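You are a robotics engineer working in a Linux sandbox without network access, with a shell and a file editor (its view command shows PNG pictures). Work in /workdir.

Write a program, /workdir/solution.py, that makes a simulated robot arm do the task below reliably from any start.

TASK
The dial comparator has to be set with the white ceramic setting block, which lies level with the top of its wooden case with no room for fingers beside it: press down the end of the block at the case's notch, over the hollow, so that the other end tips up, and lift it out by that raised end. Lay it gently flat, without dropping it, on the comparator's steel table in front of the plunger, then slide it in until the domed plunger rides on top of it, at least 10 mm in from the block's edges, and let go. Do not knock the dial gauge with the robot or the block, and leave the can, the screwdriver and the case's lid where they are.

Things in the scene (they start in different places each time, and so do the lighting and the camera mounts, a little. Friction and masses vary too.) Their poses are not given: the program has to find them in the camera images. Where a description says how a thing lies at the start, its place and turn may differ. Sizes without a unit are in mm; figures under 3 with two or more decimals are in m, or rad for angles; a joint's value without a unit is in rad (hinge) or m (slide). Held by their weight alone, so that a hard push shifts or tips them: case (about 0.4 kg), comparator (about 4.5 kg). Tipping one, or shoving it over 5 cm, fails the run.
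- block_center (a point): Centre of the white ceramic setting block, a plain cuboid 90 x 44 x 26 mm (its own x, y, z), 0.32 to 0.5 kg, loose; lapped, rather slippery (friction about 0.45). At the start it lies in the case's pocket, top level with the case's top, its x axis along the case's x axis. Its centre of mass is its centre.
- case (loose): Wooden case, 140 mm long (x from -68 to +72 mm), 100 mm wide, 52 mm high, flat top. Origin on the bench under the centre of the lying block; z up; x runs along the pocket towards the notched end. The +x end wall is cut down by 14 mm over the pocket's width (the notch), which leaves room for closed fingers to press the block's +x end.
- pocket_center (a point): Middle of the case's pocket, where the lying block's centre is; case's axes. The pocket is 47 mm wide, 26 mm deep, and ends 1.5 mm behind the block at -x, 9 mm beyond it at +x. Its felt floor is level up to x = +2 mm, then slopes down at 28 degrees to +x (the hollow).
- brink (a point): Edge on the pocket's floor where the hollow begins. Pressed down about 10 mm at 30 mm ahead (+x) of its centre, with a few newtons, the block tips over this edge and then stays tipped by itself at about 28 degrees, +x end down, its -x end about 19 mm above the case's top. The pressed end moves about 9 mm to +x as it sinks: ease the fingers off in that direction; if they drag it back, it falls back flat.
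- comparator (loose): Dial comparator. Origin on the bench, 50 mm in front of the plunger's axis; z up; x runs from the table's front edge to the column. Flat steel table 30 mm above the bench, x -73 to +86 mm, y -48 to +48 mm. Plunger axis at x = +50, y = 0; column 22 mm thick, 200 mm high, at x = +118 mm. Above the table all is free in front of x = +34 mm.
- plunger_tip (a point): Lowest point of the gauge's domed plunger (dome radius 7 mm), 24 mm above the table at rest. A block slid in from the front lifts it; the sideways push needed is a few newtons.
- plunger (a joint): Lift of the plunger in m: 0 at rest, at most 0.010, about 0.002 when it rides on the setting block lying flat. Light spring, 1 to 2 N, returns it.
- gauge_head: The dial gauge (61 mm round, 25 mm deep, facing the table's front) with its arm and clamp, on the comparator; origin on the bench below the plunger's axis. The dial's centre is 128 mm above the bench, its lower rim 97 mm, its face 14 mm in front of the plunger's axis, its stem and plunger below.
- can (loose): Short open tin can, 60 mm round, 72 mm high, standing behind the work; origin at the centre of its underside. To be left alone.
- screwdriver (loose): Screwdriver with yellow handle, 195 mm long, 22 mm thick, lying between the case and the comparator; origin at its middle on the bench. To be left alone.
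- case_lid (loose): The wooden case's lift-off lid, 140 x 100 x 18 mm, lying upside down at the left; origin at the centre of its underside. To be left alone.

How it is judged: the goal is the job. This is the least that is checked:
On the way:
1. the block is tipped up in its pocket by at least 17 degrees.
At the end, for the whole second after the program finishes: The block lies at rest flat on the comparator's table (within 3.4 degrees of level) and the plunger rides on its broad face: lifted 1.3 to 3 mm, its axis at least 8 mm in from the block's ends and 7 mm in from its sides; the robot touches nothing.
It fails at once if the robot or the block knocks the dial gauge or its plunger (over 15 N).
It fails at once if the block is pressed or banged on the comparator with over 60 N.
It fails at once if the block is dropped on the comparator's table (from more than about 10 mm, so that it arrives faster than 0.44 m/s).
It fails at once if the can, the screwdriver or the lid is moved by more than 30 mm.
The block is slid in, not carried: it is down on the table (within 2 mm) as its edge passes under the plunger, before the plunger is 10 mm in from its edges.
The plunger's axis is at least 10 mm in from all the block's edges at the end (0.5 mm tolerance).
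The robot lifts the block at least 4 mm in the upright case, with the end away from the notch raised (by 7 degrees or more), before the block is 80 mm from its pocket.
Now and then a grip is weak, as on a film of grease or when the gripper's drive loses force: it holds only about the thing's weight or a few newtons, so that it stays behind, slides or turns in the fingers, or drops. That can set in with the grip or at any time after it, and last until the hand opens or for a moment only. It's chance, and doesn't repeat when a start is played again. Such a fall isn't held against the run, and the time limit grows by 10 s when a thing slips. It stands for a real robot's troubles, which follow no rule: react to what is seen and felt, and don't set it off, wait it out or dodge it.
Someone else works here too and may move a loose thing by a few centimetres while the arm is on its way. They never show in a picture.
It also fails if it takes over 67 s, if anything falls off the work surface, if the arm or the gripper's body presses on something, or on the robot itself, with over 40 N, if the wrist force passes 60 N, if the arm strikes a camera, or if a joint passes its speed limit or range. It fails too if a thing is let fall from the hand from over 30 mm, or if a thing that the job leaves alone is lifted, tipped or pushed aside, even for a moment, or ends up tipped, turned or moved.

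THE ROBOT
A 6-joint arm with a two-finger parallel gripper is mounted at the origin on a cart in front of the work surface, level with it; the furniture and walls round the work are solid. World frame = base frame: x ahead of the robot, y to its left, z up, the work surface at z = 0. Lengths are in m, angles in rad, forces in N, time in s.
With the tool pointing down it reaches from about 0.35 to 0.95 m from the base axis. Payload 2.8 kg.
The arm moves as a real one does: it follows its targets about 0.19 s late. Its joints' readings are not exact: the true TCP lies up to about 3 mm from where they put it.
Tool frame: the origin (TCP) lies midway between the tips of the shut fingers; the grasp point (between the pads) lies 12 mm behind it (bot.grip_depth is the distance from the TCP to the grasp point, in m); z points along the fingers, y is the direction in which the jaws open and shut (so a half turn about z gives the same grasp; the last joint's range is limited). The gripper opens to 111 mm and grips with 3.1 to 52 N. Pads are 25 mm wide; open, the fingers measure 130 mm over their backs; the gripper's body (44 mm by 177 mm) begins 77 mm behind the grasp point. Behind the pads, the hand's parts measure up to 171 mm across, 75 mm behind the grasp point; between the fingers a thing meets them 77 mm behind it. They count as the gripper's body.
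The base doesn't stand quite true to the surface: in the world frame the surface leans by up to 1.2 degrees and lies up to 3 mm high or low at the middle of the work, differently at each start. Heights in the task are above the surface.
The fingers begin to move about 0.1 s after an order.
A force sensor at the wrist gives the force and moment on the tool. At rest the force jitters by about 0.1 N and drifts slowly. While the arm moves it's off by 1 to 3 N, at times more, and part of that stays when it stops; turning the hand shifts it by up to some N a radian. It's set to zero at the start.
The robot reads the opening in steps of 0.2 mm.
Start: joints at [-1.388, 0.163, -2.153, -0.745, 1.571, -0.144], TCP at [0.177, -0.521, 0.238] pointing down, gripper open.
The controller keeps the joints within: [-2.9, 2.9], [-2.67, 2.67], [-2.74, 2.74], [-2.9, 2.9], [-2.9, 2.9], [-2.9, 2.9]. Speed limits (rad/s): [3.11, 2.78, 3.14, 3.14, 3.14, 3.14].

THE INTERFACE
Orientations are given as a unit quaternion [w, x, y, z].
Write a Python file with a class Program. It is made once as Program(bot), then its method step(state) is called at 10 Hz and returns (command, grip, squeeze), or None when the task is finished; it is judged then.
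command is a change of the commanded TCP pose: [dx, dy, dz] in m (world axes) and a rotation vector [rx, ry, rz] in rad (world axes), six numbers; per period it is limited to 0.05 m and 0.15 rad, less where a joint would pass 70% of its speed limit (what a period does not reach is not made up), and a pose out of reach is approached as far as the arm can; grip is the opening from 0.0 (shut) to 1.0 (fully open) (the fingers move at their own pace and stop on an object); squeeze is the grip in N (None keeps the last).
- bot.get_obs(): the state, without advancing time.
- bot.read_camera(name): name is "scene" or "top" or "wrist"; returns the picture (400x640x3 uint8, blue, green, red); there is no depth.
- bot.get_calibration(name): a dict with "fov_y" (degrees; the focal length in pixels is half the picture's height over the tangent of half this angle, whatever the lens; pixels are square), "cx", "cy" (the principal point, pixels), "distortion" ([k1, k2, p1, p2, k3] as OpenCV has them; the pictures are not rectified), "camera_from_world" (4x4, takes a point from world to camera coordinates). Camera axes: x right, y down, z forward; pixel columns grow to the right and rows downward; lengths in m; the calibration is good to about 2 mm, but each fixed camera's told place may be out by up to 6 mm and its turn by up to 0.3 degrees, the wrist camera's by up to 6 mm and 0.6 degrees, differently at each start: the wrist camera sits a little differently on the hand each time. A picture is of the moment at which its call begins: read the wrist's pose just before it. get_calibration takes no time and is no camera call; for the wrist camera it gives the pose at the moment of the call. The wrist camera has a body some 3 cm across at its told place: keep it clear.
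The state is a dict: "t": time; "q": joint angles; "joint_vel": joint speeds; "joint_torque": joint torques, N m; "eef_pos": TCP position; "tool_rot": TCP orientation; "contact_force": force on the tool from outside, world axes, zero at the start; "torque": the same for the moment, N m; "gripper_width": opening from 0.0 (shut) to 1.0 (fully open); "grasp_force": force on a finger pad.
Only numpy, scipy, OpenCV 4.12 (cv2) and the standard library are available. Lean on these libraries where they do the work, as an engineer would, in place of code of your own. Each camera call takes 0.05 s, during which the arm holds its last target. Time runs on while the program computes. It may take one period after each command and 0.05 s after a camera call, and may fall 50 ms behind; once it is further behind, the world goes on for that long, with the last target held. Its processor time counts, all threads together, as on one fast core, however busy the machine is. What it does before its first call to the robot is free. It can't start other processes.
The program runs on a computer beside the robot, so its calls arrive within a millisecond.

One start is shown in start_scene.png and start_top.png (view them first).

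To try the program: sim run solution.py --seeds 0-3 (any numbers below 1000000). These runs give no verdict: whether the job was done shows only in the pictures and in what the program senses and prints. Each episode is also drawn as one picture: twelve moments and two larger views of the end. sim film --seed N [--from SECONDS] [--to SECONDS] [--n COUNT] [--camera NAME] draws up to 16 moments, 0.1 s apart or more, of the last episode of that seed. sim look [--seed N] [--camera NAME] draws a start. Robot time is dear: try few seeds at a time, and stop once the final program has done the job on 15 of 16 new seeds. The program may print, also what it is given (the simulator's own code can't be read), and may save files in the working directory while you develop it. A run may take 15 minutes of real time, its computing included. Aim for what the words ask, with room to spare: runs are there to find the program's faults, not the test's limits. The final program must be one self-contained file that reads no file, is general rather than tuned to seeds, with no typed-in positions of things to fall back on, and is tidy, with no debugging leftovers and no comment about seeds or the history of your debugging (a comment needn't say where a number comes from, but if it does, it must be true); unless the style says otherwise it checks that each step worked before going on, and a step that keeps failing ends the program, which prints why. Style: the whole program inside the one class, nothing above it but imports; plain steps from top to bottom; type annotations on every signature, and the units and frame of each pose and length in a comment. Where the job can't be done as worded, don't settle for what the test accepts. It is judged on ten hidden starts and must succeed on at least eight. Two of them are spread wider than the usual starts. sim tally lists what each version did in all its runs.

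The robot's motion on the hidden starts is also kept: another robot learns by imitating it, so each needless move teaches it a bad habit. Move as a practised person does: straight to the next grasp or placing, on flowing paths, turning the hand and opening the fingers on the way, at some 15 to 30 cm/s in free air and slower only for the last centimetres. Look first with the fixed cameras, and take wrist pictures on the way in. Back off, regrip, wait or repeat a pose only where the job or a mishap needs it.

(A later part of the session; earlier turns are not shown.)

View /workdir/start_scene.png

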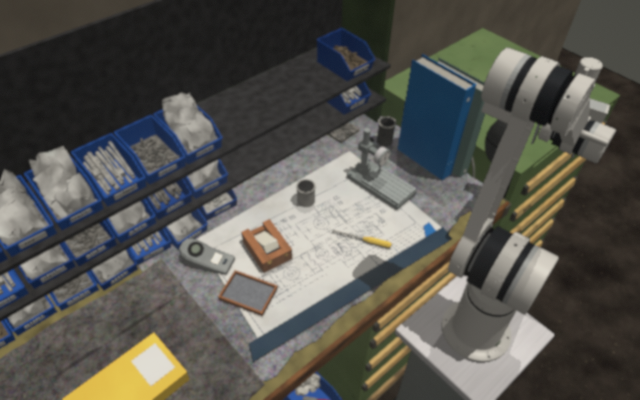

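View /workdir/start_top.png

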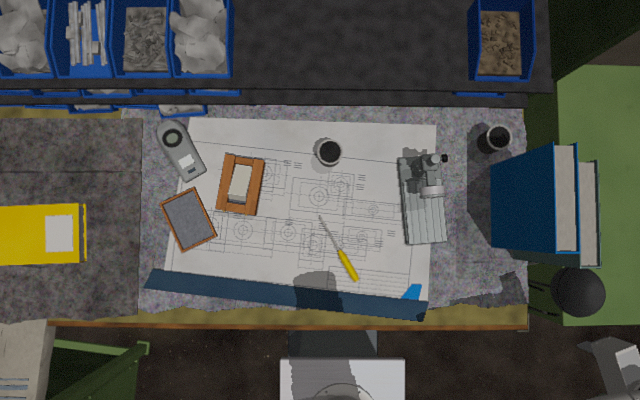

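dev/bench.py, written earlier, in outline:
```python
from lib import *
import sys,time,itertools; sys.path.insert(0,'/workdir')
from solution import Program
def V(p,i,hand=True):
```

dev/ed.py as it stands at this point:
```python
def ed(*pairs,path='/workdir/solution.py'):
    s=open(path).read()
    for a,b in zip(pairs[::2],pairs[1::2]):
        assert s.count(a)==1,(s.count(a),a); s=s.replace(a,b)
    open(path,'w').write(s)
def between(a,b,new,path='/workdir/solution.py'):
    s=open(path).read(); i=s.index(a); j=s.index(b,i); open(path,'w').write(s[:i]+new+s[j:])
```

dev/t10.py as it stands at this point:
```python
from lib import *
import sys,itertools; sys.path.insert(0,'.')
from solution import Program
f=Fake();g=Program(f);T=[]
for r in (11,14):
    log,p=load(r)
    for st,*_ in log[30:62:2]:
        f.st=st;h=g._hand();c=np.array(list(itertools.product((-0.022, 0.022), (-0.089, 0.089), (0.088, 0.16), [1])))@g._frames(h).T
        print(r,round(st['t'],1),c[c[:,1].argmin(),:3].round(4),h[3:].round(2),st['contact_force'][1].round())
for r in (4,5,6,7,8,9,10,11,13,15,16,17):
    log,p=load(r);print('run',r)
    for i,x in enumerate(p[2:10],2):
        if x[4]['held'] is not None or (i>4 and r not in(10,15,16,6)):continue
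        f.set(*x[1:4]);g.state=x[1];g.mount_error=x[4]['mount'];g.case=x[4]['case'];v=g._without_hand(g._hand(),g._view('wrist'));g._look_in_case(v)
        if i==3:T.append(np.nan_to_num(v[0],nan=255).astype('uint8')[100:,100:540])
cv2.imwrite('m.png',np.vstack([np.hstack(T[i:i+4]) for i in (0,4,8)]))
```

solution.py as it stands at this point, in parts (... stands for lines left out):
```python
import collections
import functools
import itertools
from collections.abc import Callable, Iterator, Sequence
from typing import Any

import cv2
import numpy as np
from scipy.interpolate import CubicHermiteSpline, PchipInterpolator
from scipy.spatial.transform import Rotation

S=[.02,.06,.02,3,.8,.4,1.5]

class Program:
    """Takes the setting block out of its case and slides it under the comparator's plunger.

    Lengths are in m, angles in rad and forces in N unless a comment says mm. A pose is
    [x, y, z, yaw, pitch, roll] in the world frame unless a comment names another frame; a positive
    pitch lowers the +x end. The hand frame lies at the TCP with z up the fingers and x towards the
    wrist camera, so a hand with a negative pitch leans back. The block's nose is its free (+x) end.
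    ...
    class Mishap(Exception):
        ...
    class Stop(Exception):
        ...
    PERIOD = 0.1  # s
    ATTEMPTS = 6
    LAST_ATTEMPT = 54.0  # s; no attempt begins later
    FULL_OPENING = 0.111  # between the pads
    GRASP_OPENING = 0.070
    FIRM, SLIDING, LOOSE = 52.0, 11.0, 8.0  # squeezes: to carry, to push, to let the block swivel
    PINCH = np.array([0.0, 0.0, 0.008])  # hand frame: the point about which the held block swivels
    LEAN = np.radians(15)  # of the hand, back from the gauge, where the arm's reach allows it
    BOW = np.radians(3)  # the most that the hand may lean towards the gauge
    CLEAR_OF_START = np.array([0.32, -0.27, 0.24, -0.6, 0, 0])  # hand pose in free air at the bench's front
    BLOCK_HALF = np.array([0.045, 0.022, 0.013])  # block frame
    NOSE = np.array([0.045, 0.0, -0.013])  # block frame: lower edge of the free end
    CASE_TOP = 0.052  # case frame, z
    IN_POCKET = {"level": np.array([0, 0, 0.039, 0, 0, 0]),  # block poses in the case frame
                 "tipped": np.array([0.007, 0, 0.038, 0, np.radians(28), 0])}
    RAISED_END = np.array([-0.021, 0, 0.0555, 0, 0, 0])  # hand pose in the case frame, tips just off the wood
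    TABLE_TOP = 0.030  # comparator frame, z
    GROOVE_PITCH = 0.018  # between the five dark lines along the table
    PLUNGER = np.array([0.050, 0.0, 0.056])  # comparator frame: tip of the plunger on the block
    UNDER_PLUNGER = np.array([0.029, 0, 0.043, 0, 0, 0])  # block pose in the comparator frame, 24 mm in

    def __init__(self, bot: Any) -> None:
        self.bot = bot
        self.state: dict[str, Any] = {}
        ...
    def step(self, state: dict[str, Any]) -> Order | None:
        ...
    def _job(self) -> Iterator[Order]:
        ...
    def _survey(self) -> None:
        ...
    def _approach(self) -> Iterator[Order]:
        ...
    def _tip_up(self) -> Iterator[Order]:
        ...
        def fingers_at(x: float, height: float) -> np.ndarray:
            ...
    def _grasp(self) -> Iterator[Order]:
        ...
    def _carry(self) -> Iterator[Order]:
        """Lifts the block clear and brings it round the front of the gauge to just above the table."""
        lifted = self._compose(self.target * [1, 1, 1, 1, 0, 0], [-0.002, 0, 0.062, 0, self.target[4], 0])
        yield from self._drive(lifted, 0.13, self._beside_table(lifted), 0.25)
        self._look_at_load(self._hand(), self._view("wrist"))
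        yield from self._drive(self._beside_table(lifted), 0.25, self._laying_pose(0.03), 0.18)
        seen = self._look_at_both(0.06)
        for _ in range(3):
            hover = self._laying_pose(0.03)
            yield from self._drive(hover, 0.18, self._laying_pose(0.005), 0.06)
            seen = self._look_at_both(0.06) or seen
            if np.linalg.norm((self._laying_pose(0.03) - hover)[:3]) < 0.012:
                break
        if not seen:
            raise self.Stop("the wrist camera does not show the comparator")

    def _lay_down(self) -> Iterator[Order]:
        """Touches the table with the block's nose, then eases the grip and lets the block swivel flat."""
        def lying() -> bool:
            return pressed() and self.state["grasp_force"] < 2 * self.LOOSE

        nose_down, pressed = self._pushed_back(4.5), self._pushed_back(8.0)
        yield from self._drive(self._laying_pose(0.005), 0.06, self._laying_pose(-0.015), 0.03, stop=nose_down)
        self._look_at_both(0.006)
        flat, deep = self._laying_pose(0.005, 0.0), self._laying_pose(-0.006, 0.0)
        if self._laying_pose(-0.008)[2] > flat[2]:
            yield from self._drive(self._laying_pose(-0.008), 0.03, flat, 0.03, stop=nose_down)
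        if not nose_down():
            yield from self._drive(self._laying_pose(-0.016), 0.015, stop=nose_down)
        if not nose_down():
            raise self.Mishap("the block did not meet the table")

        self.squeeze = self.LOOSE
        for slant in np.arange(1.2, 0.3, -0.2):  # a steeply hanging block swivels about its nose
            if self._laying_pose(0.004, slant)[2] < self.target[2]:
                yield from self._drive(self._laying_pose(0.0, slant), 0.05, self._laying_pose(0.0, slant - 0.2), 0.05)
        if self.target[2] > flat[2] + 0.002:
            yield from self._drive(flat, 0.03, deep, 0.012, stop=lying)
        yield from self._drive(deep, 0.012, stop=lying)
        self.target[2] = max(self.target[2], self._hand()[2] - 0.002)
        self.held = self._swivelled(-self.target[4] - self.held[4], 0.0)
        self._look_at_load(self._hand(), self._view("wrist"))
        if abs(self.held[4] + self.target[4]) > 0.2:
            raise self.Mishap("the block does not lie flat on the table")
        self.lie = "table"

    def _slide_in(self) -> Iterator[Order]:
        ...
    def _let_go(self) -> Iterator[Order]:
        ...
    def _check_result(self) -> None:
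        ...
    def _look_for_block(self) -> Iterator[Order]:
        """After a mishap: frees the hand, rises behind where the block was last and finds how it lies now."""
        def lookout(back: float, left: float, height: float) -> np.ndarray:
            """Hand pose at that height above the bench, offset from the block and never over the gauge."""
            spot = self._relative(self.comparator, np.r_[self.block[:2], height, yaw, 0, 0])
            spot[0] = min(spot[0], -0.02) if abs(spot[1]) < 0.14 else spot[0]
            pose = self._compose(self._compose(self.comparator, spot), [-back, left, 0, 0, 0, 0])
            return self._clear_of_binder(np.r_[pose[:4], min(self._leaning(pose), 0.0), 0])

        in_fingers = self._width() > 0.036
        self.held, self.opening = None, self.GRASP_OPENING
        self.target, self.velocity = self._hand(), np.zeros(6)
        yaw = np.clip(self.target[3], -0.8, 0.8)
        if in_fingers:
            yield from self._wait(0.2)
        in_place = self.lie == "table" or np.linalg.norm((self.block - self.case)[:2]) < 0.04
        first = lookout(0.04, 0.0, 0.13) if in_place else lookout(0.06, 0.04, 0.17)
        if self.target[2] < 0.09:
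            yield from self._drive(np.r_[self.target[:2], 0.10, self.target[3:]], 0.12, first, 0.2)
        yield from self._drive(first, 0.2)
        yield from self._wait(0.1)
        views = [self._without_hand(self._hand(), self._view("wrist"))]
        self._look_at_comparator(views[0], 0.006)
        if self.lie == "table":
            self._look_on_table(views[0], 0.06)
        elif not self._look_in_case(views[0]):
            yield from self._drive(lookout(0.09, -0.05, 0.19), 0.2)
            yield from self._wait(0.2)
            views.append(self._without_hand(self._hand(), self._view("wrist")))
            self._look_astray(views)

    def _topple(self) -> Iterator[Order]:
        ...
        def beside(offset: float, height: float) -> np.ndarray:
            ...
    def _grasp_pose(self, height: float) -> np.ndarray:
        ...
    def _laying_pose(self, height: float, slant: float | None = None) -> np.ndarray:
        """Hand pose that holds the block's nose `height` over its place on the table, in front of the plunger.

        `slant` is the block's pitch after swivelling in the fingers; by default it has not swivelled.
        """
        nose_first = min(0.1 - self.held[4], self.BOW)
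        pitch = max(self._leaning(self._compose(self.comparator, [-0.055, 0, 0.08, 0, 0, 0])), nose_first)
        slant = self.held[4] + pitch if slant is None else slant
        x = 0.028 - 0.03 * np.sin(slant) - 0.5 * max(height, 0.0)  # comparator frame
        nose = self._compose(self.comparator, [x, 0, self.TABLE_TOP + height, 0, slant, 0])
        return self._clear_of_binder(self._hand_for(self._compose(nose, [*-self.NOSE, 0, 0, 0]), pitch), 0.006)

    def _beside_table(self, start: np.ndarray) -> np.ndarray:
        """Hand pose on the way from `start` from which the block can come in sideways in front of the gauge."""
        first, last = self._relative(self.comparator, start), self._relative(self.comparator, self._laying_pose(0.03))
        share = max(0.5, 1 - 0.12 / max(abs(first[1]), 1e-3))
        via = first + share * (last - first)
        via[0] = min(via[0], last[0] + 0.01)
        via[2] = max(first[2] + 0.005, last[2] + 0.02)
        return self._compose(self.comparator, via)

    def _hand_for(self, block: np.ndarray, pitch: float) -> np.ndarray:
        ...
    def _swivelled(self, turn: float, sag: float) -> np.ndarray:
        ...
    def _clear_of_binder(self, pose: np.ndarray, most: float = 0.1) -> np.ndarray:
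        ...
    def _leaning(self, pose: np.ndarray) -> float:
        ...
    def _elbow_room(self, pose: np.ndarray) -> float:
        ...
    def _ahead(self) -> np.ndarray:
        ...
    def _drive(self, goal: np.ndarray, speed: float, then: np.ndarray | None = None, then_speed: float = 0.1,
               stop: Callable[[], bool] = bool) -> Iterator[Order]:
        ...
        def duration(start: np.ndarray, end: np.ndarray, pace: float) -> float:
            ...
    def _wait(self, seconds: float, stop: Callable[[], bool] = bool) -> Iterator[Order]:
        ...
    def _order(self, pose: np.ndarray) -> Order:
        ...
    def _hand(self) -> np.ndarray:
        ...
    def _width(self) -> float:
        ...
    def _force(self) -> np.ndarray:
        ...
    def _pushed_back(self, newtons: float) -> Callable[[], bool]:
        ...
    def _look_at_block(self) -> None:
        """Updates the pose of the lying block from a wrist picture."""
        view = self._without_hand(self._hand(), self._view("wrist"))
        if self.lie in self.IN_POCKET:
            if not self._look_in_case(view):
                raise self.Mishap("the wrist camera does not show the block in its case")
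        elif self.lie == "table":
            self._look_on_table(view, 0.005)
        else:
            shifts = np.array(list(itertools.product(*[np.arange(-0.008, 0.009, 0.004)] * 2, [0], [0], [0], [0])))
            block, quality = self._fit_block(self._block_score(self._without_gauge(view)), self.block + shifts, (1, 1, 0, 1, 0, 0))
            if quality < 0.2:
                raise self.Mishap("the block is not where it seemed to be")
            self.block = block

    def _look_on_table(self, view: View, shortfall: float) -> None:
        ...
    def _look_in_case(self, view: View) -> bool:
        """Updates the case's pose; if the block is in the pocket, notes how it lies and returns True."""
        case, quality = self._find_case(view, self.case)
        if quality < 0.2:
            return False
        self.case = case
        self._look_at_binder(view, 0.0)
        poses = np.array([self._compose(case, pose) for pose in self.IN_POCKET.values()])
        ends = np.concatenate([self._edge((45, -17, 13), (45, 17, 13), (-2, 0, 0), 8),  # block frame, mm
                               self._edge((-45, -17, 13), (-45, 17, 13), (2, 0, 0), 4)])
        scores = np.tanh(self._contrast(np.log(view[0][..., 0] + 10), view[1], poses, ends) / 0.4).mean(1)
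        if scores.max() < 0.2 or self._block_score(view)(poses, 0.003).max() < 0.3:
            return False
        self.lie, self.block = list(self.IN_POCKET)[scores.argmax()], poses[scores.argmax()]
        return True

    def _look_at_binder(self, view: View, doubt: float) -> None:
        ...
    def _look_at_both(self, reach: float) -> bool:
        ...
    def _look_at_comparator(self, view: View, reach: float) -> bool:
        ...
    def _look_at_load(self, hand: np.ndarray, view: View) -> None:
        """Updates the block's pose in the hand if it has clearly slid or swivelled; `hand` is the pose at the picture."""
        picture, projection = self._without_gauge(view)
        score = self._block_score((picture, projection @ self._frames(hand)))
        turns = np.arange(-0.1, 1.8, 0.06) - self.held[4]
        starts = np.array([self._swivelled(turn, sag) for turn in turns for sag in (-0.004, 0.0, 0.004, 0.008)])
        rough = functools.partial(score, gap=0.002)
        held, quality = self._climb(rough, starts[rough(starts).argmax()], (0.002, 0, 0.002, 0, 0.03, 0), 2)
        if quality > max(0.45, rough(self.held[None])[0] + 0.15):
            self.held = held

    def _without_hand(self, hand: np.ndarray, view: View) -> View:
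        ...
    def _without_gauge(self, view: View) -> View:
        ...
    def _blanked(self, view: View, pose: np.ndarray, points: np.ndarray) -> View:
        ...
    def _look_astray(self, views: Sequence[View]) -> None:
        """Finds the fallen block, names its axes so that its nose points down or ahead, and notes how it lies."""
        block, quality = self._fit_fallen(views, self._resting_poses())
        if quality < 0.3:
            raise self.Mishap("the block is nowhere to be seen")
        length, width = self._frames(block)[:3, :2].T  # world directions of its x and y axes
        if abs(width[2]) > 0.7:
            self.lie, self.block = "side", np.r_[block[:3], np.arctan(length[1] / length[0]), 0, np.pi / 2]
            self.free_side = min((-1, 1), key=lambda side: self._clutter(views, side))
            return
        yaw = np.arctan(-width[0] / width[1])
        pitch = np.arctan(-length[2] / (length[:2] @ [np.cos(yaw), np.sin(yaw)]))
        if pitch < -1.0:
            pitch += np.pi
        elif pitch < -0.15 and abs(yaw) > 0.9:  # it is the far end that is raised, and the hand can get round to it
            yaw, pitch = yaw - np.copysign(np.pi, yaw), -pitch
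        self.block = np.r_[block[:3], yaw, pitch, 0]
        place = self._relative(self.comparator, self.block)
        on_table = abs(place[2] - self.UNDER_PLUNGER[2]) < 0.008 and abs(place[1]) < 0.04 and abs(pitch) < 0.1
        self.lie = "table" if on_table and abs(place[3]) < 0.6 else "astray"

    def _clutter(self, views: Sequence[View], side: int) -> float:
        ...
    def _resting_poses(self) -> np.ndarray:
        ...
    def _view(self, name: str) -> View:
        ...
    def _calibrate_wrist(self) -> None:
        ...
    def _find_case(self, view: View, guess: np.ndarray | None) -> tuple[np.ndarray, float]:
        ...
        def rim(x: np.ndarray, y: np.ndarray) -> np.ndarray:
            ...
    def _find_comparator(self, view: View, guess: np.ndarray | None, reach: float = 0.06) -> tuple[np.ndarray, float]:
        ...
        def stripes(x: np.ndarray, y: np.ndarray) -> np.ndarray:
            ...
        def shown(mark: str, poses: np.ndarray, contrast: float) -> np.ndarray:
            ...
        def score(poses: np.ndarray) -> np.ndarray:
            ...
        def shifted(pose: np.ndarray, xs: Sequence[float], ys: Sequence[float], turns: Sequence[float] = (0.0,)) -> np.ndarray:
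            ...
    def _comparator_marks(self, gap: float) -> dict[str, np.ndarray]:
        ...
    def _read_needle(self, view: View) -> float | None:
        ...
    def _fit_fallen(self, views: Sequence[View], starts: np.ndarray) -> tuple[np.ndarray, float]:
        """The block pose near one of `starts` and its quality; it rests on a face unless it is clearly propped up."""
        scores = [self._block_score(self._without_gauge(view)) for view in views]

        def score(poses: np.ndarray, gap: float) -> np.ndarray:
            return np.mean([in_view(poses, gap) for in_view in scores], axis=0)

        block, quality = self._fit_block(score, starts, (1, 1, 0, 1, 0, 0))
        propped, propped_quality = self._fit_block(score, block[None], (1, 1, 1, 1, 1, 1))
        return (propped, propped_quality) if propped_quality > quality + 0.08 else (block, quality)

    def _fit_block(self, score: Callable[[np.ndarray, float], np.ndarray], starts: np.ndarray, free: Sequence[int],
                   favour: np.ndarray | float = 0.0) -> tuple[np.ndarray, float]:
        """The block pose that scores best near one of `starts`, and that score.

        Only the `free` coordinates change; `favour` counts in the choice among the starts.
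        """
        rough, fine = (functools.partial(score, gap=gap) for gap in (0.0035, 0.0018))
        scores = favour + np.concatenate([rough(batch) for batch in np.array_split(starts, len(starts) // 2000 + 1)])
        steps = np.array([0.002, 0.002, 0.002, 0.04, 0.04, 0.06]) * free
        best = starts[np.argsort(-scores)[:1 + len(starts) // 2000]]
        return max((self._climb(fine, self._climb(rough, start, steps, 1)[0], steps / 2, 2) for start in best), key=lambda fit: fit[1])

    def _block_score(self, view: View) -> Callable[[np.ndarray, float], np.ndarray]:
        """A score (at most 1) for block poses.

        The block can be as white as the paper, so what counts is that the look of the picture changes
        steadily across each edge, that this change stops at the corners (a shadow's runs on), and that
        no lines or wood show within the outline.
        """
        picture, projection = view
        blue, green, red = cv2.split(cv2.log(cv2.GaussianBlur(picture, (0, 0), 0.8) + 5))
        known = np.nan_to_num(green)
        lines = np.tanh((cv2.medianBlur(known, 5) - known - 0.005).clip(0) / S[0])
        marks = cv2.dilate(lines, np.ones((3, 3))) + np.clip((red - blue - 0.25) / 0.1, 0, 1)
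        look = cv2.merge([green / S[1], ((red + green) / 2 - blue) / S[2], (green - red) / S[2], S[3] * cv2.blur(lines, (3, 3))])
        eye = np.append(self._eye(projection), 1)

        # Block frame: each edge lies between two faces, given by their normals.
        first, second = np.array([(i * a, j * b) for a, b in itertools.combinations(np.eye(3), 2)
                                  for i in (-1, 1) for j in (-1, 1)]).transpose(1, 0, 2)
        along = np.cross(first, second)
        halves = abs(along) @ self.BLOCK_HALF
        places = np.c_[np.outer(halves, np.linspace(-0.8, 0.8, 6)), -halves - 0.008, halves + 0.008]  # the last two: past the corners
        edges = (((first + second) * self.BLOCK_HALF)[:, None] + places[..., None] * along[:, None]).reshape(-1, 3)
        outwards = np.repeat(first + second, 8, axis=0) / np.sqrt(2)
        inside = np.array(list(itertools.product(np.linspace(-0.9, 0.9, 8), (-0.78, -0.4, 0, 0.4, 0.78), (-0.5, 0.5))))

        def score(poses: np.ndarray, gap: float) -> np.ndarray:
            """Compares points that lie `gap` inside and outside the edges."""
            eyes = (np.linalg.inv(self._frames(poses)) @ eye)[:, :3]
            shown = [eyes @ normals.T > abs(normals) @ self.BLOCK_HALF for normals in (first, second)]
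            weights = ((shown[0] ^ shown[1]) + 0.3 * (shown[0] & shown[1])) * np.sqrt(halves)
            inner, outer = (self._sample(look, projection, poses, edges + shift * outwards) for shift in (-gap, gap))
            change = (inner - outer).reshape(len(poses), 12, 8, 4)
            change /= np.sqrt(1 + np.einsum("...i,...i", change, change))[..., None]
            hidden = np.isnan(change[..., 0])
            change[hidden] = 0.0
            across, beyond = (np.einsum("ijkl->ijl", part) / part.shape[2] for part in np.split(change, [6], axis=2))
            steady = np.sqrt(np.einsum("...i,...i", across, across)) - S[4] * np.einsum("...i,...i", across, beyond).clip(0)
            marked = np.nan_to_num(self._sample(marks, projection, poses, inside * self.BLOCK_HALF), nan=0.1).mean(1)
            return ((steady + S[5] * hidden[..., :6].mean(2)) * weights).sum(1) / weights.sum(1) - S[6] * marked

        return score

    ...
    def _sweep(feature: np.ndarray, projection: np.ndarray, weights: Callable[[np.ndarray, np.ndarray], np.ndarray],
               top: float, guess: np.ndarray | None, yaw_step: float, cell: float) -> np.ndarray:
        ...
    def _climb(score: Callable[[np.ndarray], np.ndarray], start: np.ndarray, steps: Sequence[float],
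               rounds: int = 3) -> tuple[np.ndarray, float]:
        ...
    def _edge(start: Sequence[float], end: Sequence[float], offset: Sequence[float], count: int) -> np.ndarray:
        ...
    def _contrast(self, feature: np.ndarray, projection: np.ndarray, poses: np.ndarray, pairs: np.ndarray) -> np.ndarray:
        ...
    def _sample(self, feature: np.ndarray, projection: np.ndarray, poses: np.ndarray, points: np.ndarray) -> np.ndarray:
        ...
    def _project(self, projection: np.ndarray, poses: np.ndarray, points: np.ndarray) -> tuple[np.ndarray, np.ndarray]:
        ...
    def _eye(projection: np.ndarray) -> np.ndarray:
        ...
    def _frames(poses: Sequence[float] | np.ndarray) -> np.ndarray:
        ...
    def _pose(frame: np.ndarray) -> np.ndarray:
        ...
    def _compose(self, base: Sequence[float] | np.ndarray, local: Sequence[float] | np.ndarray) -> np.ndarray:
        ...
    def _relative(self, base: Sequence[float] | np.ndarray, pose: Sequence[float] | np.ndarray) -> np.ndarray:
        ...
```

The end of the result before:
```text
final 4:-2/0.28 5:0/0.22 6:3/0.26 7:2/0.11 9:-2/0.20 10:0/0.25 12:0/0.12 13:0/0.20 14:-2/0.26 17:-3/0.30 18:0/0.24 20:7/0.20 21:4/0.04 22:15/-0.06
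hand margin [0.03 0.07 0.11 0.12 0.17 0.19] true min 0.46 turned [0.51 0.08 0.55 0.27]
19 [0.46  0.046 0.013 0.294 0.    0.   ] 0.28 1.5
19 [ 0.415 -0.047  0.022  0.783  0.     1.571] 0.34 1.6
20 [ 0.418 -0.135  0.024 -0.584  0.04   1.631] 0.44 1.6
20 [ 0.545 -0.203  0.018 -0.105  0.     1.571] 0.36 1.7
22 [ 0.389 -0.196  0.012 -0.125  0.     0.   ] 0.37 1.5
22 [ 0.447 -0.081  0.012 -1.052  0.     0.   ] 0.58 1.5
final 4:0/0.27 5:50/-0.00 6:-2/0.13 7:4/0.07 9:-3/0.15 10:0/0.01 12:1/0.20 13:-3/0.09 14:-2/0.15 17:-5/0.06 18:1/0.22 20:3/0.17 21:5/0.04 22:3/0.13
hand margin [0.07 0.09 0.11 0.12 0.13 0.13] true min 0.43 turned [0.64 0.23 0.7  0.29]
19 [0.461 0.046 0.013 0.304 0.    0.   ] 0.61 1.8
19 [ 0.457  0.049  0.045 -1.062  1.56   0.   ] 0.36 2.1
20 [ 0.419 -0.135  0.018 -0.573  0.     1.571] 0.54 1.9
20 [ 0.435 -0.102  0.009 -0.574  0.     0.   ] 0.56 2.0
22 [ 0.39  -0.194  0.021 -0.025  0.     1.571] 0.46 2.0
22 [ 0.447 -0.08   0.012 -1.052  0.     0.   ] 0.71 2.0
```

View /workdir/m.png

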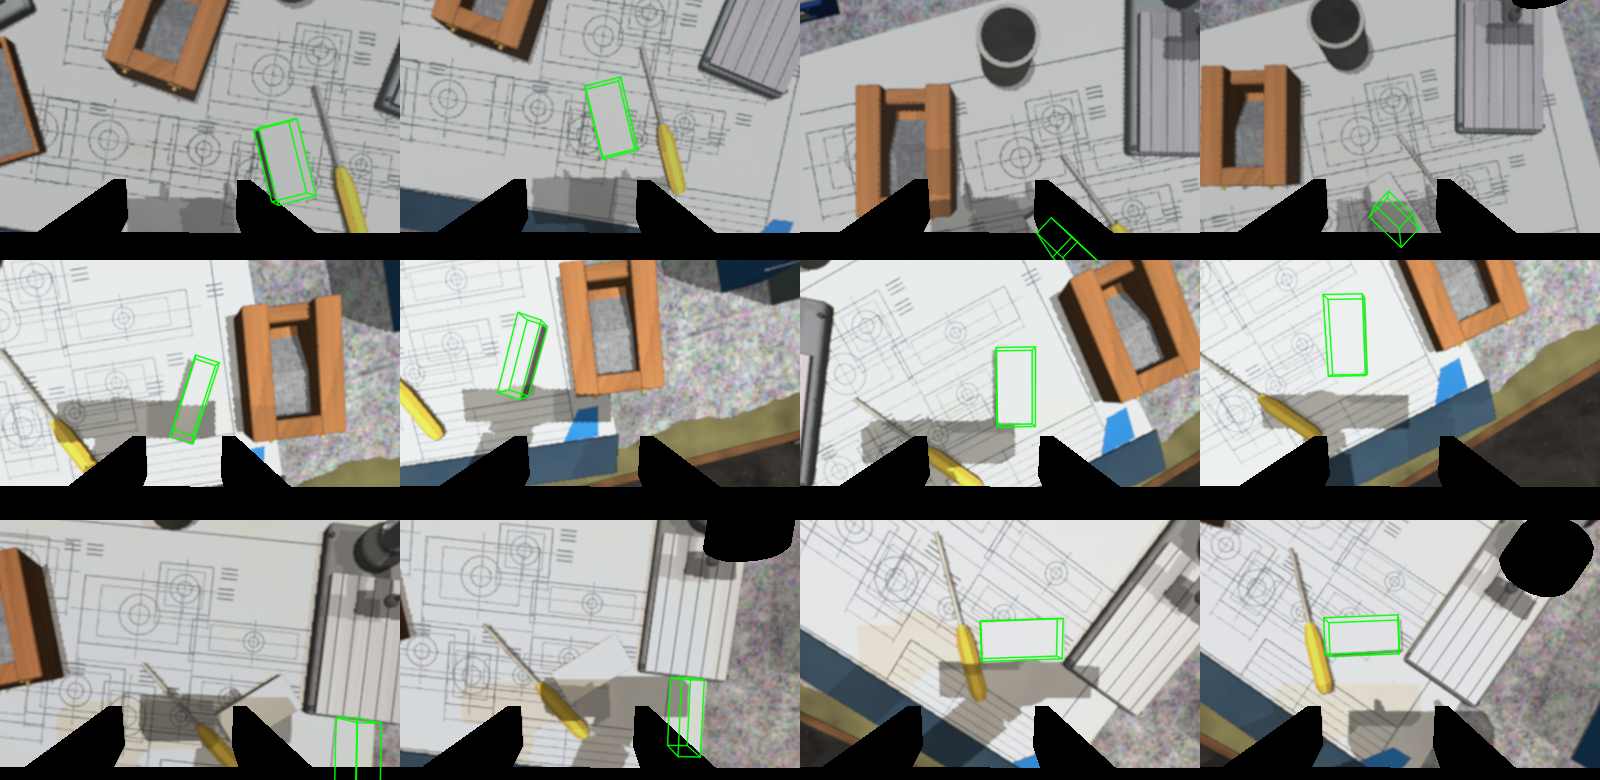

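```bash
cd /workdir; cat > dev/tune.py <<'E'
from bench import *
import solution
truth={0:[0.461,0.046,0.013,0.304,0,0],2:[0.419,-0.135,0.018,-0.573,0,1.571],3:[0.435,-0.102,0.009,-0.574,0,0],5:[0.447,-0.08,0.012,-1.052,0,0],4:[0.447,-0.08,0.012,-1.052,0,0]}
D=[]
for k,t in truth.items():
    r,vs,P,g.comparator=DROP[k];t=np.array(t);sc=[g._block_score(v) for v in vs];s=lambda P,gap:np.mean([x(P,gap) for x in sc],0)
    a=np.concatenate([s(b,.0035) for b in np.array_split(P,30)]);F=[g._climb(lambda P:s(P,.002),x,(.002,.002,0,.04,0,0),1)[0] for x in P[np.argsort(-a)[:250]]]
    F=np.array([x for x in F if np.linalg.norm((x-t)[:3])>.012 or np.abs(x-t)[4:].max()>.5]);N=t+np.array(list(itertools.product((-.001,0,.001),(-.001,0,.001),(-.002,0,.002),(-.02,0,.02),[0],[0])))
    D.append((vs,N,F))
def ev():
    a=[]
    for r,v,sh,P in FIN:
        s=g._block_score(v)(P.reshape(-1,6),.002).reshape(len(sh),-1).max(1)-2*abs(sh);a.append(s[sh<.007].max()-s[sh>.011].max())
    b=[]
    for r,v,x,y in HAND[::2]:
        sc=g._block_score(v);b.append(sc(x,.002).max()-sc(y,.002).max())
    c=[];q=[]
    for vs,N,F in D:
        sc=[g._block_score(v) for v in vs];q.append(np.mean([x(N,.002) for x in sc],0).max());c.append(q[-1]-np.mean([x(F,.002) for x in sc],0).max())
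    m=np.r_[a,np.array(b)+.1,c,c];return -np.log(np.exp(-m/.06).sum())*.06,np.sort(a)[:3].round(2),np.sort(b)[:2].round(2),np.round(c,2),np.round(q,2)
S=solution.S;best=ev();print(S,best)
for it in range(2):
  for i in range(7):
    for k in (.6,1.5):
        o=S[i];S[i]=o*k;e=ev()
        if e[0]>best[0]+.003: best=e;print(np.round(S,3),e);break
        S[i]=o
E
OMP_NUM_THREADS=1 python3 dev/tune.py
```

```text
[0.02, 0.06, 0.02, 3, 0.8, 0.4, 1.5] (np.float64(-0.052138553297853225), array([0.05, 0.08, 0.09]), array([0.09, 0.11]), array([0.2 , 0.14, 0.13, 0.21, 0.18]), array([0.61, 0.54, 0.54, 0.71, 0.64]))
[0.012 0.06  0.02  3.    0.8   0.4   1.5  ] (np.float64(-0.048568022779188466), array([0.04, 0.09, 0.09]), array([0.09, 0.11]), array([0.22, 0.15, 0.14, 0.22, 0.17]), array([0.63, 0.53, 0.56, 0.72, 0.64]))
[0.012 0.06  0.02  4.5   0.8   0.4   1.5  ] (np.float64(-0.04166685247051207), array([0.05, 0.09, 0.1 ]), array([0.09, 0.11]), array([0.24, 0.14, 0.18, 0.24, 0.18]), array([0.66, 0.54, 0.6 , 0.74, 0.65]))
[0.012 0.06  0.02  4.5   0.48  0.4   1.5  ] (np.float64(-0.025433782475470224), array([0.1 , 0.11, 0.12]), array([0.07, 0.08]), array([0.25, 0.15, 0.19, 0.25, 0.2 ]), array([0.69, 0.58, 0.63, 0.78, 0.67]))
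[0.007 0.06  0.02  4.5   0.48  0.4   1.5  ] (np.float64(-0.02039033097218601), array([0.09, 0.12, 0.12]), array([0.07, 0.07]), array([0.26, 0.19, 0.2 , 0.26, 0.2 ]), array([0.7 , 0.59, 0.64, 0.79, 0.67]))
[0.007 0.06  0.02  4.5   0.288 0.4   1.5  ] (np.float64(-0.012836762300566207), array([0.12, 0.13, 0.13]), array([0.05, 0.09]), array([0.27, 0.2 , 0.21, 0.26, 0.2 ]), array([0.72, 0.61, 0.66, 0.81, 0.69]))
```

```bash
cd /workdir; cat > dev/e9.py <<'E'
from ed import *
ed('\nS=[.02,.06,.02,3,.8,.4,1.5]\n','',
'/ S[0]','/ 0.01','green / S[1]','green / 0.06','blue) / S[2], (green - red) / S[2], S[3] *','blue) / 0.02, (green - red) / 0.02, 4.5 *','S[4]','0.4','S[5]','0.4','S[6]','1.5',
'''        block, quality = self._fit_block(score, starts, (1, 1, 0, 1, 0, 0))
''','''        rough = np.concatenate([scores[-1](batch, 0.0035) for batch in np.array_split(starts, len(starts) // 2000 + 1)])
        between = np.array(list(itertools.product((-0.002, 0, 0.002), (-0.002, 0, 0.002), [0], (-0.07, 0, 0.07), [0], [0])))
        likely = (starts[np.argsort(-rough)[:300], None] + between).reshape(-1, 6)
        block, quality = self._fit_block(score, likely, (1, 1, 0, 1, 0, 0))
''',
'(0.0035, 0.0018))','(0.003, 0.0018))','[:1 + len(starts) // 2000]]','[:1 + len(starts) // 1000]]',
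'''        if quality < 0.3:
            raise self.Mishap("the block is nowhere to be seen")
''','''        if quality < 0.5:
            self.lie, self.block = "astray", np.r_[block[:3], 0, 0, 0]  # the next look is centred on the best guess
            raise self.Mishap("the block is not clearly to be seen")
''',
'''            if quality < 0.2:
                raise self.Mishap("the block is not where''','''            if quality < 0.35:
                raise self.Mishap("the block is not where''',
'''        in_fingers = self._width() > 0.036
        self.held, self.opening = None, self.GRASP_OPENING
        self.target, self.velocity = self._hand(), np.zeros(6)
        yaw = np.clip(self.target[3], -0.8, 0.8)
        if in_fingers:
            yield from self._wait(0.2)
        in_place = self.lie == "table" or np.linalg.norm((self.block - self.case)[:2]) < 0.04
''','''        fallen = self.held is not None and self._width() < 0.036
        in_place = self.lie == "table" or np.linalg.norm((self.block - self.case)[:2]) < 0.04
        self.target, self.velocity = self._hand(), np.zeros(6)
        yaw = np.clip(self.target[3], -0.8, 0.8)
        if fallen and not in_place:  # its nose swings back as it falls
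            self.block = self._compose(self.target * [1, 1, 0, 1, 0, 0], [-0.025, 0, 0, 0, 0, 0])
        self.held, self.opening = None, self.GRASP_OPENING
        if not fallen:
            yield from self._wait(0.2)
''',
'lookout(0.06, 0.04, 0.17)','lookout(0.075, 0.04, 0.17)',
'self._look_at_comparator(views[0], 0.006)','self._look_at_comparator(views[0], 0.06)',
'''self._laying_pose(0.03), 0.18)
        seen''','''self._laying_pose(self.HOVER), 0.18)
        seen''','hover = self._laying_pose(0.03)','hover = self._laying_pose(self.HOVER)','(self._laying_pose(0.03) - hover)','(self._laying_pose(self.HOVER) - hover)',
'self._relative(self.comparator, self._laying_pose(0.03))','self._relative(self.comparator, self._laying_pose(self.HOVER))',
'self._drive(hover, 0.18, self._laying_pose(0.005), 0.06)','self._drive(hover, 0.18, self._laying_pose(0.005), 0.08)',
'self._drive(self._laying_pose(0.005), 0.06,','self._drive(self._laying_pose(0.005), 0.08,',
'- 0.5 * max(height, 0.0)','- 0.4 * max(height, 0.0)','last[2] + 0.02)','last[2] + 0.01)',
'''    GROOVE_PITCH =''','''    HOVER = 0.05  # of the nose over the table on arrival: a block that swings down still clears it
    GROOVE_PITCH =''',
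# in-hand scores of the new scorer
'if quality > max(0.45, rough(self.held[None])[0] + 0.15)','if quality > max(0.5, rough(self.held[None])[0] + 0.18)')
E
python3 dev/e9.py; OMP_NUM_THREADS=1 python3 dev/bench.py; sed -i 's/;g._look_in_case(v)/;ok=g._look_in_case(v);print(i,ok,g.lie,g._block_score(v)(np.array([g._compose(g.case,x) for x in g.IN_POCKET.values()]),.003).max().round(2),end=" | ")/; s/^for r in (11,14):/for r in ():/' dev/t10.py; python3 dev/t10.py
```

```text
final 4:-2/0.27 5:0/0.03 6:-2/0.18 7:2/0.10 9:-2/0.17 10:0/0.07 12:1/0.17 13:-3/0.18 14:-2/0.22 17:-6/0.09 18:1/0.22 20:4/0.19 21:5/0.08 22:3/0.11
hand margin [0.06 0.06 0.08 0.09 0.09 0.11] true min 0.47 turned [0.64 0.24 0.7  0.33]
19 [0.461 0.046 0.013 0.284 0.    0.   ] 0.7 1.1
19 [0.455 0.048 0.013 0.304 0.    0.   ] 0.42 1.1
20 [ 0.419 -0.135  0.018 -0.573  0.     1.571] 0.59 1.1
20 [ 0.438 -0.105  0.009 -0.584  0.     0.   ] 0.66 1.1
22 [ 0.446 -0.081  0.012 -1.022  0.     0.   ] 0.69 1.1
22 [ 0.447 -0.081  0.012 -1.052  0.     0.   ] 0.78 1.1
run 4
2 True tipped 0.85 | 3 True tipped 0.81 | 4 True tipped 0.86 | run 5
2 True tipped 0.8 | 3 True tipped 0.87 | 4 True tipped 0.87 | run 6
2 True level 0.99 | 3 True level 0.44 | 4 True tipped 0.82 | 5 True tipped 0.84 | run 7
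2 True tipped 0.88 | 3 True tipped 0.83 | 4 True tipped 0.83 | run 8
2 True tipped 0.82 | 3 True tipped 0.84 | 4 True tipped 0.82 | run 9
2 True tipped 0.79 | 3 True tipped 0.89 | 4 True tipped 0.86 | run 10
2 True tipped 0.78 | 3 True tipped 0.82 | 4 True tipped 0.85 | 5 True tipped 0.82 | 6 True tipped 0.78 | 7 True tipped 0.84 | 8 True tipped 0.87 | run 11
2 True level 0.98 | 3 True level 0.38 | 4 True tipped 0.8 | run 13
2 True tipped 0.81 | 3 True tipped 0.84 | 4 True tipped 0.82 | run 15
2 True tipped 0.77 | 3 True tipped 0.83 | 4 True tipped 0.82 | 7 False tipped -0.49 | 8 False tipped 0.06 | 9 False tipped 0.18 | run 16
2 True tipped 0.76 | 3 True tipped 0.79 | 4 True tipped 0.81 | 6 False tipped -0.19 | 7 False tipped 0.18 | 8 False tipped 0.02 | 9 False tipped 0.07 | run 17
2 True tipped 0.8 | 3 True tipped 0.86 | 4 True tipped 0.88 |
```

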